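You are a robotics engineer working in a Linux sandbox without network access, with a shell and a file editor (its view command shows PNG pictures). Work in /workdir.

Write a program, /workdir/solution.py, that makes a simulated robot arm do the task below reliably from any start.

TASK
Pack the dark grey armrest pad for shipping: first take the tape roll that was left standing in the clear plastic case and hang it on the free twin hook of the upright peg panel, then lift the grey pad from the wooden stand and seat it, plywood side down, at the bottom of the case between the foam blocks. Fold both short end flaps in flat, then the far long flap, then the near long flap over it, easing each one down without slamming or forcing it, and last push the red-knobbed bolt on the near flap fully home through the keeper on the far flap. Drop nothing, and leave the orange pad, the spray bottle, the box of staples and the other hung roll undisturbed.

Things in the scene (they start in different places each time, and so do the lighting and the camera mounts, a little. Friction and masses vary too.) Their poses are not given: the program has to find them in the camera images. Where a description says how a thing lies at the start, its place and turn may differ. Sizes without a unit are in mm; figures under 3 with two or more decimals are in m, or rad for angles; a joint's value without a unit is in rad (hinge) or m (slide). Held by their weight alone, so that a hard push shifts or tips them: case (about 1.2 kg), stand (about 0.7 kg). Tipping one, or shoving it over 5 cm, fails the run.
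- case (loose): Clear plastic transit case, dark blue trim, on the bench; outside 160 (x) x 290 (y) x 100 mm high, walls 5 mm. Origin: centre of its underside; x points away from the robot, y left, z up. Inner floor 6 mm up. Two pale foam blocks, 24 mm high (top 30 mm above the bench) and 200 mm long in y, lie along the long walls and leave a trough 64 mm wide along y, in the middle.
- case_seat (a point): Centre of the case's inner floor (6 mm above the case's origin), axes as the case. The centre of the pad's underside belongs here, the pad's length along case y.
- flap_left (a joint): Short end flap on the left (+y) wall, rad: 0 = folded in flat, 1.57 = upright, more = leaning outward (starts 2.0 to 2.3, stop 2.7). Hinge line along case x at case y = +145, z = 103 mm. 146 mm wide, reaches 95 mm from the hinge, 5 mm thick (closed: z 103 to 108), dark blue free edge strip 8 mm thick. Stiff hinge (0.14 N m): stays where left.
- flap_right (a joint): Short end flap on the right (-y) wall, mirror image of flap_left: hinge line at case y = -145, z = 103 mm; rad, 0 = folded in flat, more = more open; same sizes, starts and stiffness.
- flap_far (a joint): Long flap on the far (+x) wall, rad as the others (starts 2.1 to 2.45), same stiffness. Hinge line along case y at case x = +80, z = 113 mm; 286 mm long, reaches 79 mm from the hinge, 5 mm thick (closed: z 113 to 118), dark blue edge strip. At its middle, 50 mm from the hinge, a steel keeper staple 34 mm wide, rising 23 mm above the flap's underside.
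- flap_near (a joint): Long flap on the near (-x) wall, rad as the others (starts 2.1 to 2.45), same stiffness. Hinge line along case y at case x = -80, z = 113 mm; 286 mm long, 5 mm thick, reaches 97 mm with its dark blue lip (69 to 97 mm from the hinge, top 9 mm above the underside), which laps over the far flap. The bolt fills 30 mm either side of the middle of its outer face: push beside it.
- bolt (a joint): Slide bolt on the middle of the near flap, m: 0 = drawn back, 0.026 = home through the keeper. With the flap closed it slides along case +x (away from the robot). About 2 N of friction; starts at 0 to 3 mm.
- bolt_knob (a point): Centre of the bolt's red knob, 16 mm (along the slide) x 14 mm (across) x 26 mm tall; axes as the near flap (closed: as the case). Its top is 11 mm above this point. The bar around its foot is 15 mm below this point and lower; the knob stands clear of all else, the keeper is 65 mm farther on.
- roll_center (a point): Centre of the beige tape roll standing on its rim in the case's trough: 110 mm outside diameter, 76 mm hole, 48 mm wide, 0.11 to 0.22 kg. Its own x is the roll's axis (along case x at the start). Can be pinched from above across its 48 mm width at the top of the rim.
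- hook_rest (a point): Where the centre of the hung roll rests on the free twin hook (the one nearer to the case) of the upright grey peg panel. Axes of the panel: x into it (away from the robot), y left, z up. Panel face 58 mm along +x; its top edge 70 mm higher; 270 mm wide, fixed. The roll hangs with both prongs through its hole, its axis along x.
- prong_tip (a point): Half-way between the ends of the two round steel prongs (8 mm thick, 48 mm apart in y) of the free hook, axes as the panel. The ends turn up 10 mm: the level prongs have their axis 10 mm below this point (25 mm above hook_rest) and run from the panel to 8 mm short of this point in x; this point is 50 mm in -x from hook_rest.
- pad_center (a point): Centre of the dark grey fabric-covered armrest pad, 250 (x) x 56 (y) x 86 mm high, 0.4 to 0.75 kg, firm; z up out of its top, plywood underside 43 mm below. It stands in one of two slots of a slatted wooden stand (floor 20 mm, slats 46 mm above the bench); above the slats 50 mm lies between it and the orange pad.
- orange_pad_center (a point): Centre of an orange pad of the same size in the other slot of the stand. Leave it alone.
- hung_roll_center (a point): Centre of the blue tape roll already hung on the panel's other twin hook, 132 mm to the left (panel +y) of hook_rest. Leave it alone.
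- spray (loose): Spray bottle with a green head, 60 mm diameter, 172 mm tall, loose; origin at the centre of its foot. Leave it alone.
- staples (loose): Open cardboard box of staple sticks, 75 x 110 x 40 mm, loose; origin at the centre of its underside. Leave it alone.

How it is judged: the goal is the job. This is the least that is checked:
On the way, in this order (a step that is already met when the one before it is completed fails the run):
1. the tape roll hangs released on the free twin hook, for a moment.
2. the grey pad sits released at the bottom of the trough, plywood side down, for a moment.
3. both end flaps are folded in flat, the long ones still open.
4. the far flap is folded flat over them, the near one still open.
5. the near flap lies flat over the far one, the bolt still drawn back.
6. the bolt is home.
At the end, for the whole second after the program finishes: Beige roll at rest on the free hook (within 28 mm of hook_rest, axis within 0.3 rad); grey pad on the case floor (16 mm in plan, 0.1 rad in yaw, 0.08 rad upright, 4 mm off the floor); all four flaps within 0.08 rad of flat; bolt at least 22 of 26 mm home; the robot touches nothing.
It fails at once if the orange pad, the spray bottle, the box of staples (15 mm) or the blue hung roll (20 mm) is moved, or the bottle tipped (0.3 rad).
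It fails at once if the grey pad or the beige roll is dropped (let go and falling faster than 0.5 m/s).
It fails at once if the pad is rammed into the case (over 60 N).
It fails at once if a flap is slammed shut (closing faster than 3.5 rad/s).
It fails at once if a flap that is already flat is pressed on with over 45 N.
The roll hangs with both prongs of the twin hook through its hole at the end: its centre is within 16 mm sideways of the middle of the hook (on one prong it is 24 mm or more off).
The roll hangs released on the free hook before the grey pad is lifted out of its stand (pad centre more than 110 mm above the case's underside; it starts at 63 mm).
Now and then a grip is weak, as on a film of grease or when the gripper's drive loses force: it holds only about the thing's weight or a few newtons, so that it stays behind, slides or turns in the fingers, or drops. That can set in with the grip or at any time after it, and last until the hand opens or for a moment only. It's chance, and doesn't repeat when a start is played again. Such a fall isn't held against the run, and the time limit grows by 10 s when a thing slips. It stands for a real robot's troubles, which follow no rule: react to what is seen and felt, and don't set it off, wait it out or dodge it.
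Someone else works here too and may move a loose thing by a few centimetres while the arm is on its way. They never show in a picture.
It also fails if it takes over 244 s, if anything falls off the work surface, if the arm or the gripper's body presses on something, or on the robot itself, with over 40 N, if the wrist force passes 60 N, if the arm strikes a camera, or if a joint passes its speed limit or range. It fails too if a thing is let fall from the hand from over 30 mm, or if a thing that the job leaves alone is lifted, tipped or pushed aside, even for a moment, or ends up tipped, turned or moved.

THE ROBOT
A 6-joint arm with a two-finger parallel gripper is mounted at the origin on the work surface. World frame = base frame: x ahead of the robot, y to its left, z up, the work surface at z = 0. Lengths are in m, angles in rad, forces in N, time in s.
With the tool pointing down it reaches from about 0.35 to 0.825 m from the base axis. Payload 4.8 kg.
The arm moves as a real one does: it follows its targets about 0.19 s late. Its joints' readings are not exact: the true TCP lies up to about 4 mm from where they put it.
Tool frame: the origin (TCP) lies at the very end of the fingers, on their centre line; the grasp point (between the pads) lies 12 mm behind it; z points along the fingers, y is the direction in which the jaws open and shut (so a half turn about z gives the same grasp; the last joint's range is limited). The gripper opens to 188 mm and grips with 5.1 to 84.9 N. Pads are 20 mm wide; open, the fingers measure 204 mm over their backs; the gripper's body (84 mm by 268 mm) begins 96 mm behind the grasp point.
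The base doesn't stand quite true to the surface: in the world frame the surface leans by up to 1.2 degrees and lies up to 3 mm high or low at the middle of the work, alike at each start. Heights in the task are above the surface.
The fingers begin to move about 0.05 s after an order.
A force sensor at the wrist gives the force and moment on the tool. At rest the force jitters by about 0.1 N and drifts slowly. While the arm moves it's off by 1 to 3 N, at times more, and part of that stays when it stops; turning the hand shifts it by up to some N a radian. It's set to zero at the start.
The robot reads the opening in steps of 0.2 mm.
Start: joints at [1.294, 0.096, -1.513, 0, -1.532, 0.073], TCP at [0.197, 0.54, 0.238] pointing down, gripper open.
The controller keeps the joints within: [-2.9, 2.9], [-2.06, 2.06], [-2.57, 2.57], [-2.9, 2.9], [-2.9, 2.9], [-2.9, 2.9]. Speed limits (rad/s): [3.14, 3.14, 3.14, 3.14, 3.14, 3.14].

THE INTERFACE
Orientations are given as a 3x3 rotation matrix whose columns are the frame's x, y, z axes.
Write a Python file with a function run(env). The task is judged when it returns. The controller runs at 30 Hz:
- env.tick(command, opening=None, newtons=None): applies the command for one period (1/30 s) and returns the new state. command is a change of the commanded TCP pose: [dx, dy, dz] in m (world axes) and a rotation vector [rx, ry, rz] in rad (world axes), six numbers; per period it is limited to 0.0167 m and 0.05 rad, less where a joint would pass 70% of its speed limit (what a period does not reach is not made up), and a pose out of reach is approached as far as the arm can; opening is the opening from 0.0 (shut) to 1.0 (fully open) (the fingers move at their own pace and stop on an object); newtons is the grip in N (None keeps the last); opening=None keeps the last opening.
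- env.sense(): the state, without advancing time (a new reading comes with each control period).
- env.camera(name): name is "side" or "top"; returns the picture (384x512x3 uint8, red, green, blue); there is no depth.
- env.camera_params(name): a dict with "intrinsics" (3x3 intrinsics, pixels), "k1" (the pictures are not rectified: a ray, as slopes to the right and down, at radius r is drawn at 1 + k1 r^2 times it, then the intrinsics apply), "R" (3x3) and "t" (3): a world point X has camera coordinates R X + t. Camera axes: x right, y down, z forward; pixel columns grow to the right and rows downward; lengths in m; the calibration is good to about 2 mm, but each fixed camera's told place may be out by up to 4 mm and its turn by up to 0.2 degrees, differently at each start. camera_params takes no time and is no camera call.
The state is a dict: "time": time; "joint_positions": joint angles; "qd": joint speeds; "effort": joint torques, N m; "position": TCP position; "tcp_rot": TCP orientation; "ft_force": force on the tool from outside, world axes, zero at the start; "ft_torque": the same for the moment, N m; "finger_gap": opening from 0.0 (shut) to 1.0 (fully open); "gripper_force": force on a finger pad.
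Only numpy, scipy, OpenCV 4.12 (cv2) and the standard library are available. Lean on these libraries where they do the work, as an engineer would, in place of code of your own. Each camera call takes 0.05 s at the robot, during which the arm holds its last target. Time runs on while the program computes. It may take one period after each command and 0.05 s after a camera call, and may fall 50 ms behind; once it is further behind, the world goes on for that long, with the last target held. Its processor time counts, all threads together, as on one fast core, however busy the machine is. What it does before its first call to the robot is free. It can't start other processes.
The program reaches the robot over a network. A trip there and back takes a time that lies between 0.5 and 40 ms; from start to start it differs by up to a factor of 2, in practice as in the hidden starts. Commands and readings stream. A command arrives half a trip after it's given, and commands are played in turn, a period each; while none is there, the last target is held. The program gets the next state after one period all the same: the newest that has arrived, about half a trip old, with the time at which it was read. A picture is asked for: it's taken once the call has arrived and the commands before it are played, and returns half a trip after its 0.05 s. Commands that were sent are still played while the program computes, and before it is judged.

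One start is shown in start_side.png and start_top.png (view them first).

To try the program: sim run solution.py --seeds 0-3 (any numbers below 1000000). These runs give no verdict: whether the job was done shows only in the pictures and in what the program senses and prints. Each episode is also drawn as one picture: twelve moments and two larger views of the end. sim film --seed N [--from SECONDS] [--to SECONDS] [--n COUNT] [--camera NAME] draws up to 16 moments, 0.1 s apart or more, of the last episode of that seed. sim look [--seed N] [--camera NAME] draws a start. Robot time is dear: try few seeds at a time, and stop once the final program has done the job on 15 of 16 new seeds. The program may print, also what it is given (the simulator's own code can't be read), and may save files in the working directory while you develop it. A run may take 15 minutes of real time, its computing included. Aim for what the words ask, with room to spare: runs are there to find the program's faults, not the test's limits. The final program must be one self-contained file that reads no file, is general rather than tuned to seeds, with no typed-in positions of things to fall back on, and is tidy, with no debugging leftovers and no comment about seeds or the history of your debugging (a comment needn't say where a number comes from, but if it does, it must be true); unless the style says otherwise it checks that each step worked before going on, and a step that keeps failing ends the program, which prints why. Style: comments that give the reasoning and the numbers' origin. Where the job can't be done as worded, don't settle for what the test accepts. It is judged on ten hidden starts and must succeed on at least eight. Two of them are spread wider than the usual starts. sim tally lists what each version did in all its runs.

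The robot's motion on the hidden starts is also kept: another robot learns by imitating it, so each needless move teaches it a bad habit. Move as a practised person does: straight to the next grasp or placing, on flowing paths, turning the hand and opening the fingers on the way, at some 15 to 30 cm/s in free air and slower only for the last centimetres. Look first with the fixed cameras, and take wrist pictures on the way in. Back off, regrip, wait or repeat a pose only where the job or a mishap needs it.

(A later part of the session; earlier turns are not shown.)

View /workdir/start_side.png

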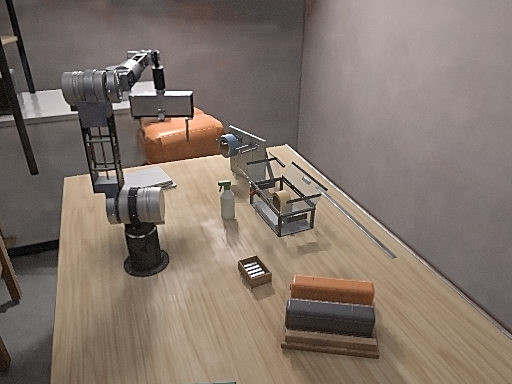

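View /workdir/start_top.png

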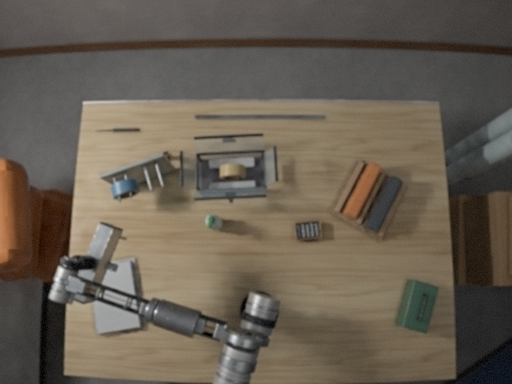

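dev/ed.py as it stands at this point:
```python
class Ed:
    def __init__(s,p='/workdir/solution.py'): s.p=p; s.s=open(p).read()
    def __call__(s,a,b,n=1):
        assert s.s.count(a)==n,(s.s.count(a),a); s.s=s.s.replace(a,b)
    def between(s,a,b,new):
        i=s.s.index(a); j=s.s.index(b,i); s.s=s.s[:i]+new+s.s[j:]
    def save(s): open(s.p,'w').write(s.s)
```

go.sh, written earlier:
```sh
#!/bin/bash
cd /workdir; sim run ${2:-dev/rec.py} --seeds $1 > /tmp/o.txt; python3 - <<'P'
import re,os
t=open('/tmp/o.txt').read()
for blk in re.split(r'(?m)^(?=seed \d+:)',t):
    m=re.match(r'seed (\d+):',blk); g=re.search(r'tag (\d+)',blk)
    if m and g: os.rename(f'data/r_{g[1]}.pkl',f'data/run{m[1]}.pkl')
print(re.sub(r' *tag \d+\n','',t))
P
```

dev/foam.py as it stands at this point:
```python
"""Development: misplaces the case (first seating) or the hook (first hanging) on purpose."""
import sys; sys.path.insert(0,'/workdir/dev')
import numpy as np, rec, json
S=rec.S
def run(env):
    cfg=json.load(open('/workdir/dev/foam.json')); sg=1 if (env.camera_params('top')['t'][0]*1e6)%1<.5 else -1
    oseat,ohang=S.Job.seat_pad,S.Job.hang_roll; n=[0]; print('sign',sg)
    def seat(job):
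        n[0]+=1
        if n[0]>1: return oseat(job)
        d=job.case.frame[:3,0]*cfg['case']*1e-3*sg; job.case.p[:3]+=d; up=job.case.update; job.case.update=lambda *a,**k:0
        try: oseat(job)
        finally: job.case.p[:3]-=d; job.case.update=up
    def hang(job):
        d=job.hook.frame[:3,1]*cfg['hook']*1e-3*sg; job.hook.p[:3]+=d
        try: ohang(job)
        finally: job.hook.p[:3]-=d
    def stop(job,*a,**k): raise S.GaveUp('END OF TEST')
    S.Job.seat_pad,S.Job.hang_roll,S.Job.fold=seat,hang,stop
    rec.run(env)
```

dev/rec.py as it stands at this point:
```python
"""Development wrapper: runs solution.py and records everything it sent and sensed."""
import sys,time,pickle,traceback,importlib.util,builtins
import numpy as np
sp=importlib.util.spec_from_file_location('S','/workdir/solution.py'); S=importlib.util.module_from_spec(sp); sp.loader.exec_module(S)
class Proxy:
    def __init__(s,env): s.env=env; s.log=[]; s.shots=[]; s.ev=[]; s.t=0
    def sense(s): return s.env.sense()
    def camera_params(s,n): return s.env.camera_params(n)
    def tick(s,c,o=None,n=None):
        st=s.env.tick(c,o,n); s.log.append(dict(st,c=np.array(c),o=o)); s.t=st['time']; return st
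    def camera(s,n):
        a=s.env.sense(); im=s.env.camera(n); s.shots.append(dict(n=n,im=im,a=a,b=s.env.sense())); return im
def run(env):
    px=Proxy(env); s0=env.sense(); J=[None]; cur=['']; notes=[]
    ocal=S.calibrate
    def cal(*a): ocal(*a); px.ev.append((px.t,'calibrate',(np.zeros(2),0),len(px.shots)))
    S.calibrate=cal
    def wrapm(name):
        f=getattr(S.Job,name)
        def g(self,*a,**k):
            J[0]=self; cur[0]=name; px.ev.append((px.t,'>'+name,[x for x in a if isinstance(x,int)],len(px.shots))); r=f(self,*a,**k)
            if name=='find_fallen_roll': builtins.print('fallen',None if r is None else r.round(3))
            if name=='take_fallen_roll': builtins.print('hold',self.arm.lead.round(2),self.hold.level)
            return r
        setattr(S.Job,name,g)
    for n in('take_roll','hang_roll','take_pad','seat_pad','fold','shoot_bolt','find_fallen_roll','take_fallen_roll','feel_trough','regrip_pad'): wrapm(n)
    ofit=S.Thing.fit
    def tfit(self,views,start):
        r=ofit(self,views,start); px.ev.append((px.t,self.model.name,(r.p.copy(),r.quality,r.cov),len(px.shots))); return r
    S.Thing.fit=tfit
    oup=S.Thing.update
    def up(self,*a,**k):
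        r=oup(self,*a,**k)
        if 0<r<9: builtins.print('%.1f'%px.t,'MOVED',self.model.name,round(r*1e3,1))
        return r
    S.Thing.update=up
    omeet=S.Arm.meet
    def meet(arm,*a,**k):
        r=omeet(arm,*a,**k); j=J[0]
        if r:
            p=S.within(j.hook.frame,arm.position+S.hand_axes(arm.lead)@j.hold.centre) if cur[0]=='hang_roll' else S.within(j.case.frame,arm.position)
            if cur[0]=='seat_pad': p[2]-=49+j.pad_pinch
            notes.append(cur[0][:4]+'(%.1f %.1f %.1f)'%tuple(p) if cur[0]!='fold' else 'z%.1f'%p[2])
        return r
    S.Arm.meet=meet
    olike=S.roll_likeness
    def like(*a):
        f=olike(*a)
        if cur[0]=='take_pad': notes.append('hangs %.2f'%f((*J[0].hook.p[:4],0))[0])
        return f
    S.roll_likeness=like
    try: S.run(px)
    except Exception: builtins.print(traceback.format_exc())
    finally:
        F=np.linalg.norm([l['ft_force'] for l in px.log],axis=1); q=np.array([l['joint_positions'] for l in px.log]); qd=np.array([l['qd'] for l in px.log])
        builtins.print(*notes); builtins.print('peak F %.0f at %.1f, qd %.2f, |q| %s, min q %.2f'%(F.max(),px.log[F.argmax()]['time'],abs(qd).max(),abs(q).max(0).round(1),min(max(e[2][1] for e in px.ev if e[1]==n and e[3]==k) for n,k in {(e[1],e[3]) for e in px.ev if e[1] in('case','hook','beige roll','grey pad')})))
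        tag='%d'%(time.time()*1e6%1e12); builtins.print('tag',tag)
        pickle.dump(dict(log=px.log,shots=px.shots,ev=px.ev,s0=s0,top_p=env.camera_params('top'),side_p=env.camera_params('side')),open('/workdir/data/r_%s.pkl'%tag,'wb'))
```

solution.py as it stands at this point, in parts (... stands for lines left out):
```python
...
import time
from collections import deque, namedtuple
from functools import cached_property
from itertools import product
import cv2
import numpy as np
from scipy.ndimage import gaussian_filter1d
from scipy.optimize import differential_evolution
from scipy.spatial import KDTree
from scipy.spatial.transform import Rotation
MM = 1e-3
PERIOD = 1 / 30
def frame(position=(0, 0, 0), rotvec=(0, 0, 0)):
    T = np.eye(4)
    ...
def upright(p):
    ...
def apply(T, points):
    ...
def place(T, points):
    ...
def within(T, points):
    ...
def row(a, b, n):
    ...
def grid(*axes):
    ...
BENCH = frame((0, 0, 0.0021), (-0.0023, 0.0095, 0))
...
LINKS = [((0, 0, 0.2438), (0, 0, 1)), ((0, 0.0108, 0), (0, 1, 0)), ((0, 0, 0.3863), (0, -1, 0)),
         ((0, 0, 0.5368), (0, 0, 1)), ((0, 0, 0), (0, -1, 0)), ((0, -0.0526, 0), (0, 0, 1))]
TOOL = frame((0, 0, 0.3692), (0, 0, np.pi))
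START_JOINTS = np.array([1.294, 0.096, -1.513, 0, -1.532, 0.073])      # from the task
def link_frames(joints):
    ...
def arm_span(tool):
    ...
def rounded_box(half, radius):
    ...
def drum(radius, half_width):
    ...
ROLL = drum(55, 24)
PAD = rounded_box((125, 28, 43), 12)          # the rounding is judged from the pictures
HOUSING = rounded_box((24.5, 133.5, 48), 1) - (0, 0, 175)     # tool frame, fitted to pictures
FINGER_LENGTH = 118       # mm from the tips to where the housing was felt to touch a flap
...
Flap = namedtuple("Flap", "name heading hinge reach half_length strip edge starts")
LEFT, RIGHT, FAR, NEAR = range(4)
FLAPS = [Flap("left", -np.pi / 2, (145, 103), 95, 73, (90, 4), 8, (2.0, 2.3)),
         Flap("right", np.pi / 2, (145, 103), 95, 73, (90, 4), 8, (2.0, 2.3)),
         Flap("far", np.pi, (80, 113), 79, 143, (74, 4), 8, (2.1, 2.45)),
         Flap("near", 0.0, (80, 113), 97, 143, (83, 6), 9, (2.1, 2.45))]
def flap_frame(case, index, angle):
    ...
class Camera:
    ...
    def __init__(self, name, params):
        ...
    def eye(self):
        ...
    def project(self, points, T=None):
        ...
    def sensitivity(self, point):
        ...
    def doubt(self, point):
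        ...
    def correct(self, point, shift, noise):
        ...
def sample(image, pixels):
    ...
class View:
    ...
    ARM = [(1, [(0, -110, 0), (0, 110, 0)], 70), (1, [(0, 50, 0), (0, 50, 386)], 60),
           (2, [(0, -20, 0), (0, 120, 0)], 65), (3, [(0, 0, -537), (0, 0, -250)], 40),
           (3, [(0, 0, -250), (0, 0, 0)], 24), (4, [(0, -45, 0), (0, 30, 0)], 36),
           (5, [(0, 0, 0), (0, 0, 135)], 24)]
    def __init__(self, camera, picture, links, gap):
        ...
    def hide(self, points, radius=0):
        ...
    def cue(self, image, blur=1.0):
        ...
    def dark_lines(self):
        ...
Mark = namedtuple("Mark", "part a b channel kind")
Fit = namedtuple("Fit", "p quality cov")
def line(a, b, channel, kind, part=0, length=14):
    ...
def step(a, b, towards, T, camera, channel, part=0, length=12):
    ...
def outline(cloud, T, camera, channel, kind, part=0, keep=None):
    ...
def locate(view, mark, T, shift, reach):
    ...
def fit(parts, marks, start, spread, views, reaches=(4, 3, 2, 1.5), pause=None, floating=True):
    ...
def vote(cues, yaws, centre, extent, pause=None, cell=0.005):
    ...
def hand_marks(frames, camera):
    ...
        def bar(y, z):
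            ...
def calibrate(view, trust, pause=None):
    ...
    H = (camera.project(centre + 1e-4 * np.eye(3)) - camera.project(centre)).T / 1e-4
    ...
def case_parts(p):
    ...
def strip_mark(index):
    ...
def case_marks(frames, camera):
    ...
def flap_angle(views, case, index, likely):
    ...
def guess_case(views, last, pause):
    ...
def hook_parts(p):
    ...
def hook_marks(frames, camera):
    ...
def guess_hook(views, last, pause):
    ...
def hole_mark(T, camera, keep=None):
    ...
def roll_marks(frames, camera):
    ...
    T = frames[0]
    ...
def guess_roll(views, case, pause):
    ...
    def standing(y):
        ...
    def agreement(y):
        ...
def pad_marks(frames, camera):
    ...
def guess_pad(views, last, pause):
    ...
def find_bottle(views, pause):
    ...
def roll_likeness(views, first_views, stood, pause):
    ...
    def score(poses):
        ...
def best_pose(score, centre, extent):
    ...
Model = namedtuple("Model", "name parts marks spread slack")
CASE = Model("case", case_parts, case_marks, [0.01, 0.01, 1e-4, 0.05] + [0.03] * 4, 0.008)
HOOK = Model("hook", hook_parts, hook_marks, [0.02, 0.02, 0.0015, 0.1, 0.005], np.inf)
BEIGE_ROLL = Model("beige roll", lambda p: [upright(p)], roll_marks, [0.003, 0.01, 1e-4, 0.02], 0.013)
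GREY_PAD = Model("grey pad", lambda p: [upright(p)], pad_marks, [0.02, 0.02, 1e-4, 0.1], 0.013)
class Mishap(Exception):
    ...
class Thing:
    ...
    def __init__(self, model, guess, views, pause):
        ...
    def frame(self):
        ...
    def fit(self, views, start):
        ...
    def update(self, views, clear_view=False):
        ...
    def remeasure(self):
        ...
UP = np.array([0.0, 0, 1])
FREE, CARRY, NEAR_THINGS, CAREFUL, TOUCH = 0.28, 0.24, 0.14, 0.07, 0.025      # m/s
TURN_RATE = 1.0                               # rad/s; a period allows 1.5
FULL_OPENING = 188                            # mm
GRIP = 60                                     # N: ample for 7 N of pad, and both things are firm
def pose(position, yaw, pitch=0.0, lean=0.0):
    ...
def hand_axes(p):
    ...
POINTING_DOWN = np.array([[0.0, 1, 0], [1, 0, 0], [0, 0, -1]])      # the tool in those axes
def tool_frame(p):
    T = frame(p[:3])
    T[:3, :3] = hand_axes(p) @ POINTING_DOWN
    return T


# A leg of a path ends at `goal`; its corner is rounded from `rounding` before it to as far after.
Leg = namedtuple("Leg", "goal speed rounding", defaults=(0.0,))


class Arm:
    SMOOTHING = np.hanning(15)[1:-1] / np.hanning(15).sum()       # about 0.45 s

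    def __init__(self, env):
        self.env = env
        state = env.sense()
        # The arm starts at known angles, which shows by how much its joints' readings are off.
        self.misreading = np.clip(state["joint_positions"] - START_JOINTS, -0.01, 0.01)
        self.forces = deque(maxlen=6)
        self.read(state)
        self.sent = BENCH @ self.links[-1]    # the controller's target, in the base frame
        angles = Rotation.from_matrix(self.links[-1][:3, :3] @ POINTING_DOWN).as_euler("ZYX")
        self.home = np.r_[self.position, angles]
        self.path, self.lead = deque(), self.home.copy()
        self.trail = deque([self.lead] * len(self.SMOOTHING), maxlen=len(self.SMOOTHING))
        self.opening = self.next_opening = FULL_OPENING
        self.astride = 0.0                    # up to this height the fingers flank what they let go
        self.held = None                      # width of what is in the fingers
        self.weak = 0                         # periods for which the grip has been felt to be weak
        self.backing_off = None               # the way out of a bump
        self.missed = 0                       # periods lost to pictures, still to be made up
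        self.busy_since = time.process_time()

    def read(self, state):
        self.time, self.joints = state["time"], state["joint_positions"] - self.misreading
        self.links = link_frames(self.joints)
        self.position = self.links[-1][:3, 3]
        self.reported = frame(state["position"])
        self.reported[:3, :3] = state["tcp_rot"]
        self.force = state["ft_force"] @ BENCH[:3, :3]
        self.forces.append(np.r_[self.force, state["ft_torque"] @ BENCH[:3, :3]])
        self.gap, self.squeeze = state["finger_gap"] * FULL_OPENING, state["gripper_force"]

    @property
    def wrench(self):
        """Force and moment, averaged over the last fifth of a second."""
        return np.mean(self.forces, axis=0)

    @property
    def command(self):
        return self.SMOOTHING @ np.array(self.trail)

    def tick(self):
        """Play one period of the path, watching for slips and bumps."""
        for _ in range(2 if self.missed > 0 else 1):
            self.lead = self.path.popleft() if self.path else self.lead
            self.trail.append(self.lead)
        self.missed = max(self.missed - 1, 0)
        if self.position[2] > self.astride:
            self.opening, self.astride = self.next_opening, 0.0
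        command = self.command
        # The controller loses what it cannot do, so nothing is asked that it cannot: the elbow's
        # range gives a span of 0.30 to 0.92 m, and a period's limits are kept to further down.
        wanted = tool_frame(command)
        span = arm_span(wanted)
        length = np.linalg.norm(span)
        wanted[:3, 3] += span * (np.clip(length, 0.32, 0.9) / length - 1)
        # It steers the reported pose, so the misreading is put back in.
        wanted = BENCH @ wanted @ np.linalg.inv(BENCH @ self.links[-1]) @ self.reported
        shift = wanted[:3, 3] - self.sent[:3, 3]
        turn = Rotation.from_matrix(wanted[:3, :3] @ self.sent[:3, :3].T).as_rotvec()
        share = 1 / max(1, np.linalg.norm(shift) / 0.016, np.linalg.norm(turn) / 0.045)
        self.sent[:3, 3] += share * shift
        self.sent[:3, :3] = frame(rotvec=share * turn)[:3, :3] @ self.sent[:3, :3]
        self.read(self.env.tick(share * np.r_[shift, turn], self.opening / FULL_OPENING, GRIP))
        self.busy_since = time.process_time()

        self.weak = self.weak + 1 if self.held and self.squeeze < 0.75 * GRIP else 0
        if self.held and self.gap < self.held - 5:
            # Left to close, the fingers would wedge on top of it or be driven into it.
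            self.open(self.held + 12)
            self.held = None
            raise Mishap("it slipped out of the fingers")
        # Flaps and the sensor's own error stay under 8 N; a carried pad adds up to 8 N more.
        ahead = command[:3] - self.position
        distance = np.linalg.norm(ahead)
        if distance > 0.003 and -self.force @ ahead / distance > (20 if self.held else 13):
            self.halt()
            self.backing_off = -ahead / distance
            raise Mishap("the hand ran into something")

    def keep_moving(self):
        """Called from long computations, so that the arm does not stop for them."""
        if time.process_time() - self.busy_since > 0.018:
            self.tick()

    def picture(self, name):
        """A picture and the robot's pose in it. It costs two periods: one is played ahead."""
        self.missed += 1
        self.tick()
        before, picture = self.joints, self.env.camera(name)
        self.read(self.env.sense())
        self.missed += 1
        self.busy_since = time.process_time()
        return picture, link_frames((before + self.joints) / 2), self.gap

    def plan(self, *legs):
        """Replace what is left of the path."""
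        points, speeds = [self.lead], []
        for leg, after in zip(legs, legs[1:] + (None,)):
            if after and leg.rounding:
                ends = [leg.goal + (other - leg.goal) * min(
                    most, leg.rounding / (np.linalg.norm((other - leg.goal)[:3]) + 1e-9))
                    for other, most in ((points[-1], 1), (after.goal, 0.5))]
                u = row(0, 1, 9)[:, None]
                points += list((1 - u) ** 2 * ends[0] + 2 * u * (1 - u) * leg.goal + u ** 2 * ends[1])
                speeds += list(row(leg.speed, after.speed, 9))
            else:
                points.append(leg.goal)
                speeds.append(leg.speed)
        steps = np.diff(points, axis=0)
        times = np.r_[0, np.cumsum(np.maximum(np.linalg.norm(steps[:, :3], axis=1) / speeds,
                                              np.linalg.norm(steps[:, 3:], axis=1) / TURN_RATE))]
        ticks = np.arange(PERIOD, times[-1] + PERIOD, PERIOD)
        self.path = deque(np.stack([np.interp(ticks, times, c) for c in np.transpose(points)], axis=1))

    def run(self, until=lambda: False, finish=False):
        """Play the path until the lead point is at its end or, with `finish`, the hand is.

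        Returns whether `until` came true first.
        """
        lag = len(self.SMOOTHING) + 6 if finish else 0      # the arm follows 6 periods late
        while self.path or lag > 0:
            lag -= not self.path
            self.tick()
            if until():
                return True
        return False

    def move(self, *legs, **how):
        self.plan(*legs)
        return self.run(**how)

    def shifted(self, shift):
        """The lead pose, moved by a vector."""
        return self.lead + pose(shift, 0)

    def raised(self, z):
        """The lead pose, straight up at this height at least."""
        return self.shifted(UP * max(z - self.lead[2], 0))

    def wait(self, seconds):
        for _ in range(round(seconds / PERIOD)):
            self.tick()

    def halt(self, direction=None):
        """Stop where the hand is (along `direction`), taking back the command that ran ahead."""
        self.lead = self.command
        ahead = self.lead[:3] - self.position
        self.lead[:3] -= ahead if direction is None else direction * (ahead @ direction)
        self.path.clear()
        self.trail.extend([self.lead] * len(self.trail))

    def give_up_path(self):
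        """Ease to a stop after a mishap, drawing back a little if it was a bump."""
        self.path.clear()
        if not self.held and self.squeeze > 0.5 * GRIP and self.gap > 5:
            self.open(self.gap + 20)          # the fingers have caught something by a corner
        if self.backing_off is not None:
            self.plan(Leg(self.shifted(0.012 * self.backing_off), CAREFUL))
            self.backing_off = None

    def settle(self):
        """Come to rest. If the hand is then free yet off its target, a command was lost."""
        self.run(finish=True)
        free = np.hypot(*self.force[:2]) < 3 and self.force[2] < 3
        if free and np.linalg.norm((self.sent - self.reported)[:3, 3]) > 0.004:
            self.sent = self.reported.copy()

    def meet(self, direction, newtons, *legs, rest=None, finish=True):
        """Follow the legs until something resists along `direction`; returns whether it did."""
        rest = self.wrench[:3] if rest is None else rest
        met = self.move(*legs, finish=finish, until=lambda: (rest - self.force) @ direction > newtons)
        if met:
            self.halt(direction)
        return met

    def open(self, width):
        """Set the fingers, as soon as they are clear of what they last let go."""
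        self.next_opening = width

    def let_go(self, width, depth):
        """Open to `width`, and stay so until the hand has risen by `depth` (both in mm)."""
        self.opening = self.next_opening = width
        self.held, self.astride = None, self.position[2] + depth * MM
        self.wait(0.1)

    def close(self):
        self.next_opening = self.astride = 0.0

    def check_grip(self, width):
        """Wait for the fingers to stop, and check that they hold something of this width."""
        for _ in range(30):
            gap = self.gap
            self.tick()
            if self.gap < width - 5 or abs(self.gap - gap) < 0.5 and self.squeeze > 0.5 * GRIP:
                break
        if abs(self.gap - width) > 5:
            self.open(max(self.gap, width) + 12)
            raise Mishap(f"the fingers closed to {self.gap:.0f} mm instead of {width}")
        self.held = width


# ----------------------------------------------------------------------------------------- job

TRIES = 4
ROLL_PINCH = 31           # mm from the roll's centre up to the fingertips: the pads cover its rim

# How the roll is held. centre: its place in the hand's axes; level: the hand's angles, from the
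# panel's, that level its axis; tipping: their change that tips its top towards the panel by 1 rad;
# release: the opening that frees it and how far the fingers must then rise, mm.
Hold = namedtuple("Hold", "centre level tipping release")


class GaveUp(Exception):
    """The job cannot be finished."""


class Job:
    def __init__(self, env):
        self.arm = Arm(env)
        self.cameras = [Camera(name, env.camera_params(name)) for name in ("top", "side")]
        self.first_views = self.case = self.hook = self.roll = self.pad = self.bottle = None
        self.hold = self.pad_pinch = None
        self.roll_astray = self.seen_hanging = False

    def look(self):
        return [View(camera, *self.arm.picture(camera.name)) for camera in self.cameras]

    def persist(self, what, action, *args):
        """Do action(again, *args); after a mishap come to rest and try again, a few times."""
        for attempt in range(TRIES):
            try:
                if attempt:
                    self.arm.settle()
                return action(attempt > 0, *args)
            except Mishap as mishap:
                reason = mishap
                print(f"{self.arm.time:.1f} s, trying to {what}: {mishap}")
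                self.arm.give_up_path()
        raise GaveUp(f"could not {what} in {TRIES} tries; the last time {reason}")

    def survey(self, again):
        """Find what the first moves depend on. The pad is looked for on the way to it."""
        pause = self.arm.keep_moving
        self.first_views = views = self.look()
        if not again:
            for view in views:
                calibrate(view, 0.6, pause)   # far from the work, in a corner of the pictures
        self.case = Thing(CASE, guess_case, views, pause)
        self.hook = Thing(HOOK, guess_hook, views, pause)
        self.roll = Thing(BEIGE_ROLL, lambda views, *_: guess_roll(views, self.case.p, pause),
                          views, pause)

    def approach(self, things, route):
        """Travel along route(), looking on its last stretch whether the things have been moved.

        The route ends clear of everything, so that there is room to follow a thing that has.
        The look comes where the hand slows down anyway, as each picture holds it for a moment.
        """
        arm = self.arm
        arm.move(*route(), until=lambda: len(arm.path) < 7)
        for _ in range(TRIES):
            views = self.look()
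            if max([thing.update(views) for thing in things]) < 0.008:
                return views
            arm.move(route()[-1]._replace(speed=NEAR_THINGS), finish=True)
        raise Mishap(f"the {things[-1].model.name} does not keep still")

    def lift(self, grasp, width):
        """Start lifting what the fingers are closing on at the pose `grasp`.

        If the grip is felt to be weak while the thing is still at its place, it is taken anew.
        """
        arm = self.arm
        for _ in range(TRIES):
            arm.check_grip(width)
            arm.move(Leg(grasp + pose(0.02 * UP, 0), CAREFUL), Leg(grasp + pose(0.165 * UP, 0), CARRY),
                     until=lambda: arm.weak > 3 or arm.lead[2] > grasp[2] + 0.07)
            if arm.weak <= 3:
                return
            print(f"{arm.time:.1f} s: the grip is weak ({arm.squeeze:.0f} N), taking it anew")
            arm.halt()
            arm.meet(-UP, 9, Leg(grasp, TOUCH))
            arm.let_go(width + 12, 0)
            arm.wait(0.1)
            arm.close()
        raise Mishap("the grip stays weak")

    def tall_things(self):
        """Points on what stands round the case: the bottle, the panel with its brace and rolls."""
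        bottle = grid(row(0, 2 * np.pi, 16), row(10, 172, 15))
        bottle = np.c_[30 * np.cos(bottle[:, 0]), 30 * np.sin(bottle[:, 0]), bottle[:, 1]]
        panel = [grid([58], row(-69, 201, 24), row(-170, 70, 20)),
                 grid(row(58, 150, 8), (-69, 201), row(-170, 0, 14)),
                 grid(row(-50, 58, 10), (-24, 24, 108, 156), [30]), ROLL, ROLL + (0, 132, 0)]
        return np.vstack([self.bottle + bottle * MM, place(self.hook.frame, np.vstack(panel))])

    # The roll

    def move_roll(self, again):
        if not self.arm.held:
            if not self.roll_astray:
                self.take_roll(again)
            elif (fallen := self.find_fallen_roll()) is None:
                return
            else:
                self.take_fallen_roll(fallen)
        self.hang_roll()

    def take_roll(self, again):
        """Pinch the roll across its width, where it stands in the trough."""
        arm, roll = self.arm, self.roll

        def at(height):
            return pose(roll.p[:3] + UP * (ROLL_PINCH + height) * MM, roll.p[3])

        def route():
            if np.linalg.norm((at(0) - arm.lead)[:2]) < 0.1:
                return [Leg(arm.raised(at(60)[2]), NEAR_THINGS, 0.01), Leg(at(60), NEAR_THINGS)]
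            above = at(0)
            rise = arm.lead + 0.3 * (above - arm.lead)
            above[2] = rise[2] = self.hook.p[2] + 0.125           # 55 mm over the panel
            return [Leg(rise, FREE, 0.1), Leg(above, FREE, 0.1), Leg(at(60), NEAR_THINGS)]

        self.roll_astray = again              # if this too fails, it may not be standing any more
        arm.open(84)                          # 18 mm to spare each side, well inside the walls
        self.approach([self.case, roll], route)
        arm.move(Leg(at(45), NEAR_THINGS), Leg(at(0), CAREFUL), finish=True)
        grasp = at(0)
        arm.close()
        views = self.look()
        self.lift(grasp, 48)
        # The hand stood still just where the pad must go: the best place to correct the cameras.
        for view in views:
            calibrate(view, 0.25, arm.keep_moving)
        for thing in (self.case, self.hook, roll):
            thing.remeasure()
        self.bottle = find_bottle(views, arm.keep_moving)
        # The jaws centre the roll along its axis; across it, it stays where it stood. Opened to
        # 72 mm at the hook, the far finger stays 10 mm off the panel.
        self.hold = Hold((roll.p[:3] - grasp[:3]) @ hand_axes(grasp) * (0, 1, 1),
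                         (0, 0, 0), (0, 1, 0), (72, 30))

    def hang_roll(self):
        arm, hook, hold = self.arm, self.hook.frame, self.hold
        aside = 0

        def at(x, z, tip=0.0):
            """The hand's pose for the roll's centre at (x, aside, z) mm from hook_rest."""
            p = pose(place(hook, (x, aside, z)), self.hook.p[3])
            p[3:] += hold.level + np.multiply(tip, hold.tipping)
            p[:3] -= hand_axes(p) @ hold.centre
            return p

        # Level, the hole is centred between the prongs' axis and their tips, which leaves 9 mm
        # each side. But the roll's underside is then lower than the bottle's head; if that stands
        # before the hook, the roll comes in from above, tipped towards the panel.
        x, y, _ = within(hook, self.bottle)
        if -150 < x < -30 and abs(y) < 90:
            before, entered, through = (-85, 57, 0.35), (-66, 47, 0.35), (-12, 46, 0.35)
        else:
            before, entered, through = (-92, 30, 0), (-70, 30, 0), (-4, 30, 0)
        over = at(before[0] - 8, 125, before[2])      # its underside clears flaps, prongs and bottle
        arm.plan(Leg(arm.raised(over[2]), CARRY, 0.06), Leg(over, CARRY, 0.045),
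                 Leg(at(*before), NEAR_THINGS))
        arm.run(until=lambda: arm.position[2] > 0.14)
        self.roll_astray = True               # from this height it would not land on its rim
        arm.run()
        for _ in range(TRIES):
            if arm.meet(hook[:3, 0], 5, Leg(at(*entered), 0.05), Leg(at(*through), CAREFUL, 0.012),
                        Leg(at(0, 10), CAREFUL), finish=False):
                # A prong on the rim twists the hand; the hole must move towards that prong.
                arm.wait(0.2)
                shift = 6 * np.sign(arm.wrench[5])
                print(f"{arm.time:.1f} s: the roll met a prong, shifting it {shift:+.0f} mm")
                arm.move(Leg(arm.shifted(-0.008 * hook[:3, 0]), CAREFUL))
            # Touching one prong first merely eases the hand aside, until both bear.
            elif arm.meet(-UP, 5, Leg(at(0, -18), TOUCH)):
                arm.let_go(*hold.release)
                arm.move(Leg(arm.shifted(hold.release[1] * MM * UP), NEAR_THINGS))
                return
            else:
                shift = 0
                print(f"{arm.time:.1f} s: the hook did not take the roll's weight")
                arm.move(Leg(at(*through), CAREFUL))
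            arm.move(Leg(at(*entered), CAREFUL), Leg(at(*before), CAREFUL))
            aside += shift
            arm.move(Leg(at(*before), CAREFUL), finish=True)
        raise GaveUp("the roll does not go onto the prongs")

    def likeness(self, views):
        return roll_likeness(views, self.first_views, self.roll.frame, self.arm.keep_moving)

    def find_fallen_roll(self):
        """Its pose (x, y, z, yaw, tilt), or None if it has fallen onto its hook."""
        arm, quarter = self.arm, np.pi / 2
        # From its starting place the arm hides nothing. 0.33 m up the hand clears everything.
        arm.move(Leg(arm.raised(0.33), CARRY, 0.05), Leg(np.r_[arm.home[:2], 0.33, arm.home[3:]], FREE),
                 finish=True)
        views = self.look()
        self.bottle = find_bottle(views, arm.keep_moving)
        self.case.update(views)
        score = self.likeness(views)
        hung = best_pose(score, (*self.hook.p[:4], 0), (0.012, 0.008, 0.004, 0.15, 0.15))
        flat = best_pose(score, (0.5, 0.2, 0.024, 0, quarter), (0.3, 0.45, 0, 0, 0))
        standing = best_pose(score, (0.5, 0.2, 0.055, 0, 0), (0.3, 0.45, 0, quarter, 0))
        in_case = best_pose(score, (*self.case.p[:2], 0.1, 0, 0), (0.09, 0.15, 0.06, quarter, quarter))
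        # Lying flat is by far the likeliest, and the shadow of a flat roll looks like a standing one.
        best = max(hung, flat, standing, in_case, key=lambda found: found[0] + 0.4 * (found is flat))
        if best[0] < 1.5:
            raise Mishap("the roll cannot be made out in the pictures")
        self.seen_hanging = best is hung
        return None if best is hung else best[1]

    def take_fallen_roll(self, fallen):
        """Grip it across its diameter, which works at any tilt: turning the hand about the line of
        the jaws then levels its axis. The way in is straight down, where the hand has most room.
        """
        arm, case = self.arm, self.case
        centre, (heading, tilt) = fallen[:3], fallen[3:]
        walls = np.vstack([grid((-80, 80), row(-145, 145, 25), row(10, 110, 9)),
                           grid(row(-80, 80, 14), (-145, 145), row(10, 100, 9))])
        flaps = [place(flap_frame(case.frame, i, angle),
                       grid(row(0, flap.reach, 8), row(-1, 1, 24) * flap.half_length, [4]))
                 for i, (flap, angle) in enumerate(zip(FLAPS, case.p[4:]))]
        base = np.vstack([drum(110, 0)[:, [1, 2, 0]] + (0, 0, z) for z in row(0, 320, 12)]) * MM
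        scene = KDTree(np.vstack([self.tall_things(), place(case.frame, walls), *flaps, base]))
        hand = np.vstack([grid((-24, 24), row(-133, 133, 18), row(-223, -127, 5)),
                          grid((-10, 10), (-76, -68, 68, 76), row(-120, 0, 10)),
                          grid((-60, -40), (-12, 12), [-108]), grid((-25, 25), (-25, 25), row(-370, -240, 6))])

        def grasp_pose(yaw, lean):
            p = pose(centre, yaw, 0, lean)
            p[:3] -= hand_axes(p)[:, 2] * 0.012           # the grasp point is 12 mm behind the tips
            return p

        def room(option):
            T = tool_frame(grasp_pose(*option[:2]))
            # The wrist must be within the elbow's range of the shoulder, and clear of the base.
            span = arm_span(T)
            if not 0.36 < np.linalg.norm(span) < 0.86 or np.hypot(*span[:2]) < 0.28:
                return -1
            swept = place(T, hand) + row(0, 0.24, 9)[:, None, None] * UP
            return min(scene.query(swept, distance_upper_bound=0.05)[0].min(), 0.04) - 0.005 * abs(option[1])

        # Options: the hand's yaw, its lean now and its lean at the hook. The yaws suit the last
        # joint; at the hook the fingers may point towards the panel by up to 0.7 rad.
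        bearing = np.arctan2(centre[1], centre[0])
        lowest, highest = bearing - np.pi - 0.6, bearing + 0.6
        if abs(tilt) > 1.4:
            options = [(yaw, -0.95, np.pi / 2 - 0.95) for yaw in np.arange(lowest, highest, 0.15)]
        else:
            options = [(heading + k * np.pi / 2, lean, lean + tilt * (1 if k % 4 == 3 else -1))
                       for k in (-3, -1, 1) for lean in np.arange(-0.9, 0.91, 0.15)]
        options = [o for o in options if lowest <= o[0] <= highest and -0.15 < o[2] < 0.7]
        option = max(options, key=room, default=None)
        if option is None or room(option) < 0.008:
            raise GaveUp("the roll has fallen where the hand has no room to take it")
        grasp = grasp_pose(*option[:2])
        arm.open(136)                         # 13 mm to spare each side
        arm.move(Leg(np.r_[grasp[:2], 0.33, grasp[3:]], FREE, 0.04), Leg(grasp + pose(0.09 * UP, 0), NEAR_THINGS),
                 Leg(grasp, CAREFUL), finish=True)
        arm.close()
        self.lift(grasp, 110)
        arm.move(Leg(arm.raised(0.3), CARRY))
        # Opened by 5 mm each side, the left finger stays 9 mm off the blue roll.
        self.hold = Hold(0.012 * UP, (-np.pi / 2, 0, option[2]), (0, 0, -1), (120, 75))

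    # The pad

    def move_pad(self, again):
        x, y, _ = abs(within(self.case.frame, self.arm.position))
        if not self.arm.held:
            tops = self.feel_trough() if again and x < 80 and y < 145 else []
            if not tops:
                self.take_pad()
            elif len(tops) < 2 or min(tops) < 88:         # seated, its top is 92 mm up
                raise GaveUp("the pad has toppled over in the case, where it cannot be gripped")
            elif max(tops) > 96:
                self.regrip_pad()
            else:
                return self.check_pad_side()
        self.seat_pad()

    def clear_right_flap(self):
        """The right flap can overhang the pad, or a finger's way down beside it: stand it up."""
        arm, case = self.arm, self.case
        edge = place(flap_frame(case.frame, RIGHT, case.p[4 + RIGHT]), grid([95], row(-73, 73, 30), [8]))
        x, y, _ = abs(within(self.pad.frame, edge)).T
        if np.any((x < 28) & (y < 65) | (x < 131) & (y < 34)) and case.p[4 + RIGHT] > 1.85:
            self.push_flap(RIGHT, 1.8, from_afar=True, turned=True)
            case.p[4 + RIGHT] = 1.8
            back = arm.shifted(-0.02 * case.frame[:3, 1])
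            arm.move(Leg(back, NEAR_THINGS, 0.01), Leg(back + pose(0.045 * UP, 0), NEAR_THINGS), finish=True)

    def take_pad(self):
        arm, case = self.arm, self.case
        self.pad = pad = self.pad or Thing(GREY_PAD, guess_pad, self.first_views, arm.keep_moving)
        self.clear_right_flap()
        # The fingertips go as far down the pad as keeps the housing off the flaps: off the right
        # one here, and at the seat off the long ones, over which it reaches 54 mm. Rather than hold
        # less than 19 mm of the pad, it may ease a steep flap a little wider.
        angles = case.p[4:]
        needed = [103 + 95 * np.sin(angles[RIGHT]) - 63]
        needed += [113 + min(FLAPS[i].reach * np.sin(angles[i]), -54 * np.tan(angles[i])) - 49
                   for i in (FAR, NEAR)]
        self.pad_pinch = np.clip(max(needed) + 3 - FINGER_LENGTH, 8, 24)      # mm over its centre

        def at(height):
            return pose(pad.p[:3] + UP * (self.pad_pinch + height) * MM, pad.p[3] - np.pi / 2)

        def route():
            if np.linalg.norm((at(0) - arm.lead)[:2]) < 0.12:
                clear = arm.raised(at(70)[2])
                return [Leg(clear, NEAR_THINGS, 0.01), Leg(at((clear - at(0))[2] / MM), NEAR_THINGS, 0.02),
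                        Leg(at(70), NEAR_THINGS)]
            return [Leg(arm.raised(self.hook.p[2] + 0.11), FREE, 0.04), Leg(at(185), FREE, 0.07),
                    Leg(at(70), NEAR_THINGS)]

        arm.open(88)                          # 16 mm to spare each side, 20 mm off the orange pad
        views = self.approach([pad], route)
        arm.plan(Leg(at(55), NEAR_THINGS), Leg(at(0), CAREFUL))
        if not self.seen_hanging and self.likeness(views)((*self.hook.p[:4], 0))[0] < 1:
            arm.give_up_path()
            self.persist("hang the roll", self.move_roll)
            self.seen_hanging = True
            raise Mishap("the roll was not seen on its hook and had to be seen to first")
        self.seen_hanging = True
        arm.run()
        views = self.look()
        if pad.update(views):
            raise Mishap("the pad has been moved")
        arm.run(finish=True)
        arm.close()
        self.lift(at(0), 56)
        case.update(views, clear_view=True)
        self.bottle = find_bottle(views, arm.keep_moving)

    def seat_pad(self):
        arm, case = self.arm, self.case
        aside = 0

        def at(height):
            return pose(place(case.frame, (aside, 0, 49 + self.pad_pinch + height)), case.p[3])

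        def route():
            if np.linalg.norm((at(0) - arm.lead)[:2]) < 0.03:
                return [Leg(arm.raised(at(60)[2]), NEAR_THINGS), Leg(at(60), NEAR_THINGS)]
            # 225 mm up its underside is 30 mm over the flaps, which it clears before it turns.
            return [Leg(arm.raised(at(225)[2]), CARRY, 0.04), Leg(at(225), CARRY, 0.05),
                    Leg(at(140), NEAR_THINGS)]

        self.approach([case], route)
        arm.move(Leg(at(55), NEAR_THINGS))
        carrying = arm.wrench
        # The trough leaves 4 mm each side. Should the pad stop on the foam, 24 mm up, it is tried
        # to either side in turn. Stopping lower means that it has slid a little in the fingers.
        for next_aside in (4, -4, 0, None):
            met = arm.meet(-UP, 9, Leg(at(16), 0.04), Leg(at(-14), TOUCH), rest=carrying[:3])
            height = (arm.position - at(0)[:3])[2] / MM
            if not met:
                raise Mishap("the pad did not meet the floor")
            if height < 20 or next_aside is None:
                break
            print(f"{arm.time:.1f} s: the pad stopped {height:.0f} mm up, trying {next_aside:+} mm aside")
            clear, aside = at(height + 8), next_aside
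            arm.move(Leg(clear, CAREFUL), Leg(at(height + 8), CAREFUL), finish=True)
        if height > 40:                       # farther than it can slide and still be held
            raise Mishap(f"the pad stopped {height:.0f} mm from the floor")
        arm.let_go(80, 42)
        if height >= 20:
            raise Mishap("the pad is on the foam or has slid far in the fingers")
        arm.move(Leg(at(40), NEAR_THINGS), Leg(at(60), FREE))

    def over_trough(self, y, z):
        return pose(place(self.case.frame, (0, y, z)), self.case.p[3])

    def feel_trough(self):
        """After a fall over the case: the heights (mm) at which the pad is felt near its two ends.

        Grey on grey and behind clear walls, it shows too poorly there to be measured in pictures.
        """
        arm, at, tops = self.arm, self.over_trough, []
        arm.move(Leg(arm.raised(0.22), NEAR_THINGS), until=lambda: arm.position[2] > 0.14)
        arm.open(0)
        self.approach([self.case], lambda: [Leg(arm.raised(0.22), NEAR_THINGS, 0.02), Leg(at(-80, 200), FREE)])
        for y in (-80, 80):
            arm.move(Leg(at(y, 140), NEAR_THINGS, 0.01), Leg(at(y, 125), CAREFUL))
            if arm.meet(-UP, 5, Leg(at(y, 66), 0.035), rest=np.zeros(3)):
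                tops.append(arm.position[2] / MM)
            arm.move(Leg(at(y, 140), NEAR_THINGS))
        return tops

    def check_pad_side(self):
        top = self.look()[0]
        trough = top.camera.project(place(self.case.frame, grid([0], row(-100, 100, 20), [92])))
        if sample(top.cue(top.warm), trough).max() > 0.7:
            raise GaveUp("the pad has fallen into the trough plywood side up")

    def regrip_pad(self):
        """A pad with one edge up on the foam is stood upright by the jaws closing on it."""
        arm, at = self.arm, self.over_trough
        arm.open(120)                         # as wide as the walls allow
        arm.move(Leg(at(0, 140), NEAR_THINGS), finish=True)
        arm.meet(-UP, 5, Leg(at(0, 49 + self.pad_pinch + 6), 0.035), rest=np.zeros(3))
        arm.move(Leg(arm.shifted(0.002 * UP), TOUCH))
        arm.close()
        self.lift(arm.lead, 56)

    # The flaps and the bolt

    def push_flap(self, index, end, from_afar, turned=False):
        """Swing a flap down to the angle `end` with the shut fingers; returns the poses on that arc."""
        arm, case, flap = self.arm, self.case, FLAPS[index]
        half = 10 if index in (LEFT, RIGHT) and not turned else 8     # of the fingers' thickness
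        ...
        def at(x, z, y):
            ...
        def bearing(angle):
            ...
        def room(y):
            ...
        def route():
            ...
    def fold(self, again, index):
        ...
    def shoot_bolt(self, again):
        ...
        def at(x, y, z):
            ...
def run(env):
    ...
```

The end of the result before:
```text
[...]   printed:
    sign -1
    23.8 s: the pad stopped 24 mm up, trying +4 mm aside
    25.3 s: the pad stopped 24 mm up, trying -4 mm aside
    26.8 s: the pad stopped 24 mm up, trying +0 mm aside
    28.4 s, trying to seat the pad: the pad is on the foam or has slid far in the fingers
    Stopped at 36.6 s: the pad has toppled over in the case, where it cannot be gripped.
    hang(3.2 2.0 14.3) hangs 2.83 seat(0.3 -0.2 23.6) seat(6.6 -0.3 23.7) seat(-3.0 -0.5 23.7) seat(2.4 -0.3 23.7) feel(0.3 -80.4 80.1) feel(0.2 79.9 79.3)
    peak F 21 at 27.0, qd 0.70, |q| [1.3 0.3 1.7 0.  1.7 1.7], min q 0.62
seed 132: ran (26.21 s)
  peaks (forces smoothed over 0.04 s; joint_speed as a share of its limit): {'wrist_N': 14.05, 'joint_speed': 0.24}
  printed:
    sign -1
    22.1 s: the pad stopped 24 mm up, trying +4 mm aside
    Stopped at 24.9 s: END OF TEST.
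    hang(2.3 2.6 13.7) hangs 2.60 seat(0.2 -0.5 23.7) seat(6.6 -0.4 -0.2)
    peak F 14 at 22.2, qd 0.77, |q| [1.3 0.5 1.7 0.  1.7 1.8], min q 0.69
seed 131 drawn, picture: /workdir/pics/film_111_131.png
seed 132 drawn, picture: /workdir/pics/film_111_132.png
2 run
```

```bash
cd /workdir/dev && python3 - <<'E'
from ed import Ed
e=Ed()
e("for next_aside in (4, -4, 0, None):","for next_aside in (4, -4, 8, -8, 0, None):")
e.between("        for _ in range(TRIES):\n            if arm.meet(hook[:3, 0]","    def likeness",'''        inward, left = hook[:3, 0], hook[:3, 1]
        for _ in range(TRIES):
            if not arm.meet(inward, 5, Leg(at(*entered), 0.05), Leg(at(*through), CAREFUL, 0.012),
                            Leg(at(0, 10), CAREFUL), finish=False):
                break
            # A prong on the rim twists the hand; the hole must move towards that prong.
            arm.wait(0.2)
            shift = 6 * np.sign(arm.wrench[5])
            print(f"{arm.time:.1f} s: the roll met a prong, shifting it {shift:+.0f} mm")
            arm.move(Leg(arm.shifted(-0.008 * inward), CAREFUL), Leg(at(*entered), CAREFUL),
                     Leg(at(*before), CAREFUL))
            aside += shift
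            arm.move(Leg(at(*before), CAREFUL), finish=True)
        else:
            raise GaveUp("the roll does not go onto the prongs")

        # Let go more than 12 mm up, it would land faster than 0.5 m/s. So if one prong bears
        # early, the hand gives way to it and goes on down, for as long as that gains height.
        carrying, last = arm.wrench[:3], np.inf
        while arm.meet(-UP, 5, Leg(at(0, -18), TOUCH), rest=carrying):
            height = (arm.position - at(0, 0)[:3])[2] / MM
            if not 6 < height < last - 2:
                arm.let_go(*hold.release)
                arm.move(Leg(arm.shifted(hold.release[1] * MM * UP), NEAR_THINGS))
                return
            arm.wait(0.1)
            last, shift = height, 4 * np.sign(arm.wrench[3:] @ inward)
            aside += shift
            arm.move(Leg(arm.shifted(shift * MM * left), TOUCH), finish=True)
        arm.move(*(Leg(at(*point), CAREFUL) for point in (through, entered, before)))
        raise Mishap("the hook did not take the roll's weight")

''')
e.save()
e=Ed('foam.py')
e("    def stop(job",'''    def pr(*a):
        print(*a)
        if cfg.get('release') and 'trying +4' in a[0] and n[0]==1: J[0].arm.let_go(80,42); raise S.Mishap('TEST release')
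    S.print=pr; J=[0]
    def stop(job''')
e("        n[0]+=1\n","        n[0]+=1; J[0]=job\n")
e.save()
E
cd ..; echo '{"case":7,"hook":19,"release":1}' > dev/foam.json; dev/go.sh 131,133,134 dev/foam.py;
```

```text
seed 131: ran (37.19 s)
  peaks (forces smoothed over 0.04 s; joint_speed as a share of its limit): {'wrist_N': 15.96, 'joint_speed': 0.22}
  printed:
    sign -1
    9.7 s: the roll met a prong, shifting it +6 mm
    27.6 s: the pad stopped 24 mm up, trying +4 mm aside
    27.7 s, trying to seat the pad: TEST release
    Stopped at 35.9 s: the pad has toppled over in the case, where it cannot be gripped.
    hang(-79.0 0.1 28.3) hang(2.1 7.2 14.1) hang(2.4 7.5 13.3) hangs 2.96 seat(0.3 -0.2 23.6) feel(0.4 -80.4 80.1) feel(0.2 79.9 79.3)
    peak F 20 at 27.7, qd 0.70, |q| [1.3 0.3 1.7 0.  1.7 1.7], min q 0.62
seed 133: ran (40.5 s)
  peaks (forces smoothed over 0.04 s; joint_speed as a share of its limit): {'wrist_N': 15.14, 'joint_speed': 0.24}
  printed:
    sign 1
    10.7 s: the roll met a prong, shifting it -6 mm
    13.0 s: the roll met a prong, shifting it -6 mm
    30.9 s: the pad stopped 23 mm up, trying +4 mm aside
    31.1 s, trying to seat the pad: TEST release
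    Stopped at 39.2 s: the pad has toppled over in the case, where it cannot be gripped.
    hang(-80.2 -0.6 27.9) hang(-80.4 -6.6 29.8) hang(2.4 -14.2 14.5) hang(-0.4 -16.3 11.9) hang(1.0 -22.9 1.2) hangs 3.20 seat(0.5 -0.3 23.3) feel(0.0 -80.3 79.3) feel(0.1 79.8 79.3)
    peak F 19 at 31.0, qd 0.76, |q| [1.3 0.3 1.7 0.  1.7 1.8], min q 0.75
seed 134: ran (34.88 s)
  peaks (forces smoothed over 0.04 s; joint_speed as a share of its limit): {'wrist_N': 15.02, 'joint_speed': 0.24}
  printed:
    sign -1
    9.5 s: the roll met a prong, shifting it +6 mm
    25.3 s: the pad stopped 24 mm up, trying +4 mm aside
    25.4 s, trying to seat the pad: TEST release
    Stopped at 33.6 s: the pad has toppled over in the case, where it cannot be gripped.
    hang(-78.7 -0.2 28.3) hang(1.1 7.5 13.8) hang(2.3 8.3 11.9) hangs 2.98 seat(0.3 -0.3 23.7) feel(0.2 -80.5 79.7) feel(0.2 79.9 79.3)
    peak F 17 at 25.4, qd 0.76, |q| [1.3 0.3 1.7 0.  1.7 1.8], min q 0.80
seed 131 drawn, picture: /workdir/pics/film_114_131.png
seed 133 drawn, picture: /workdir/pics/film_114_133.png
seed 134 drawn, picture: /workdir/pics/film_114_134.png
3 run
```

```bash
cd /workdir/dev && python3 - <<'E'
from ed import Ed
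e=Ed()
e.between("        # Let go more than 12 mm up","        arm.move(*(Leg(at(*point)",'''        # Let go more than 12 mm up, it would land faster than 0.5 m/s. So while one prong bears
        # early, the hand gives way to it, until the roll is down or the other prong bears.
        carrying, shifts = arm.wrench[:3], []
        while arm.meet(-UP, 5, Leg(at(0, -18), TOUCH), rest=carrying):
            shift = 4 * np.sign(arm.forces[-1][3:] @ inward)
            if (arm.position - at(0, 6)[:3])[2] < 0 or -shift in shifts or len(shifts) > TRIES:
                arm.let_go(*hold.release)
                arm.move(Leg(arm.shifted(hold.release[1] * MM * UP), NEAR_THINGS))
                return
            shifts.append(shift)
            aside += shift
            arm.move(Leg(arm.shifted((shift * left + 3 * UP) * MM), TOUCH), finish=True)
''')
e('''            if not tops:
                self.take_pad()
            elif len(tops) < 2 or min(tops) < 88:         # seated, its top is 92 mm up
                raise GaveUp("the pad has toppled over in the case, where it cannot be gripped")
            elif max(tops) > 96:
                self.regrip_pad()
            else:
                return self.check_pad_side()
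''','''            if tops:
                self.check_fallen_pad(tops)
                return
            self.take_pad()
''')
e.between("    def over_trough","    # The flaps and the bolt",'''    def feel_trough(self):
        """After a fall over the case: the heights (mm) at which the pad is felt near its two ends.

        Grey on grey and behind clear walls, it shows too poorly there to be measured in pictures.
        """
        arm, case, tops = self.arm, self.case, []

        def at(y, z):
            return pose(place(case.frame, (0, y, z)), case.p[3])

        arm.move(Leg(arm.raised(0.22), NEAR_THINGS), until=lambda: arm.position[2] > 0.14)
        arm.open(0)
        self.approach([case], lambda: [Leg(arm.raised(0.22), NEAR_THINGS, 0.02), Leg(at(-80, 200), FREE)])
        for y in (-80, 80):
            arm.move(Leg(at(y, 140), NEAR_THINGS, 0.01), Leg(at(y, 120), CAREFUL))
            if arm.meet(-UP, 5, Leg(at(y, 70), TOUCH), rest=np.zeros(3)):
                tops.append(arm.position[2] / MM)
            arm.move(Leg(at(y, 140), NEAR_THINGS))
        return tops

    def check_fallen_pad(self, tops):
        """Seated, its top is 92 mm up, and grey."""
        if len(tops) < 2 or not np.allclose(tops, 92, atol=4):
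            raise GaveUp("the pad has toppled over in the case, where the fingers cannot get round it")
        top = self.look()[0]
        trough = top.camera.project(place(self.case.frame, grid([0], row(-100, 100, 20), [92])))
        if sample(top.cue(top.warm), trough).max() > 0.7:
            raise GaveUp("the pad has fallen into the trough plywood side up")

''')
e.save()
e=Ed('rec.py'); e(",'regrip_pad'",""); e.save()
e=Ed('foam.py'); e("    S.Job.seat_pad,S.Job.hang_roll,S.Job.fold=seat,hang,stop\n","    S.Job.seat_pad,S.Job.hang_roll,S.Job.fold=seat,hang,stop\n    if not cfg['case']: S.Job.take_pad=stop\n"); e.save()
E
cd ..; echo '{"case":0,"hook":19}' > dev/foam.json; dev/go.sh 131,133 dev/foam.py; echo '{"lo":1.0,"hi":1.7,"width":48}' > dev/drop.json; dev/go.sh 135-137 dev/drop.py
```

```text
seed 131: ran (18.33 s)
  peaks (forces smoothed over 0.04 s; joint_speed as a share of its limit): {'wrist_N': 13.07, 'joint_speed': 0.22}
  printed:
    sign -1
    9.7 s: the roll met a prong, shifting it +6 mm
    Stopped at 17.0 s: END OF TEST.
    hang(-79.0 0.1 28.3) hang(2.1 7.2 14.1) hang(1.4 11.8 6.9) hang(1.9 15.8 0.1)
    peak F 15 at 9.6, qd 0.70, |q| [1.3 0.2 1.7 0.  1.7 1.5], min q 0.81
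seed 133: ran (21.68 s)
  peaks (forces smoothed over 0.04 s; joint_speed as a share of its limit): {'wrist_N': 13.84, 'joint_speed': 0.24}
  printed:
    sign 1
    10.7 s: the roll met a prong, shifting it -6 mm
    13.0 s: the roll met a prong, shifting it -6 mm
    Stopped at 20.4 s: END OF TEST.
    hang(-80.2 -0.6 27.9) hang(-80.4 -6.6 29.8) hang(2.4 -14.2 14.5) hang(1.6 -18.9 7.1) hang(1.8 -22.8 1.0)
    peak F 16 at 10.6, qd 0.76, |q| [1.3 0.3 1.7 0.  1.7 1.7], min q 0.77
seed 131 drawn, picture: /workdir/pics/film_116_131.png
seed 133 drawn, picture: /workdir/pics/film_116_133.png
2 run

seed 135: ran (14.21 s, 2.02 s of it while the program computed)
  peaks (forces smoothed over 0.04 s; joint_speed as a share of its limit): {'wrist_N': 3.58, 'joint_speed': 0.27}
  printed:
    INJECT after 1.59 at [0.612 0.043 0.308]
    7.7 s, trying to hang the roll: it slipped out of the fingers
    fallen [0.627 0.112 0.07  0.015 0.542]
    Stopped at 10.9 s: the roll has fallen where the hand has no room to take it.
    
    peak F 5 at 6.2, qd 0.85, |q| [1.3 0.3 1.6 0.  1.7 1.6], min q 0.72
seed 136: ran (14.32 s, 1.21 s of it while the program computed)
  peaks (forces smoothed over 0.04 s; joint_speed as a share of its limit): {'wrist_N': 3.82, 'joint_speed': 0.24}
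  printed:
    INJECT after 1.05 at [ 0.601 -0.171  0.192]
    7.6 s, trying to hang the roll: it slipped out of the fingers
    fallen [ 0.573 -0.17   0.065  0.012 -0.638]
    Stopped at 11.8 s: the roll has fallen where the hand has no room to take it.
    
    peak F 5 at 8.6, qd 0.75, |q| [1.3 0.3 1.7 0.  1.7 1.7], min q 0.64
seed 137: ran (13.91 s, 1.11 s of it while the program computed)
  peaks (forces smoothed over 0.04 s; joint_speed as a share of its limit): {'wrist_N': 3.63, 'joint_speed': 0.27}
  printed:
    INJECT after 1.28 at [ 0.583 -0.125  0.248]
    7.7 s, trying to hang the roll: it slipped out of the fingers
    fallen [ 0.552 -0.118  0.058  0.087 -0.447]
    Stopped at 11.5 s: the roll has fallen where the hand has no room to take it.
    
    peak F 7 at 8.1, qd 0.86, |q| [1.3 0.2 1.7 0.  1.7 1.7], min q 0.68
seed 135 drawn, picture: /workdir/pics/film_119_135.png
seed 136 drawn, picture: /workdir/pics/film_119_136.png
seed 137 drawn, picture: /workdir/pics/film_119_137.png
3 run
```

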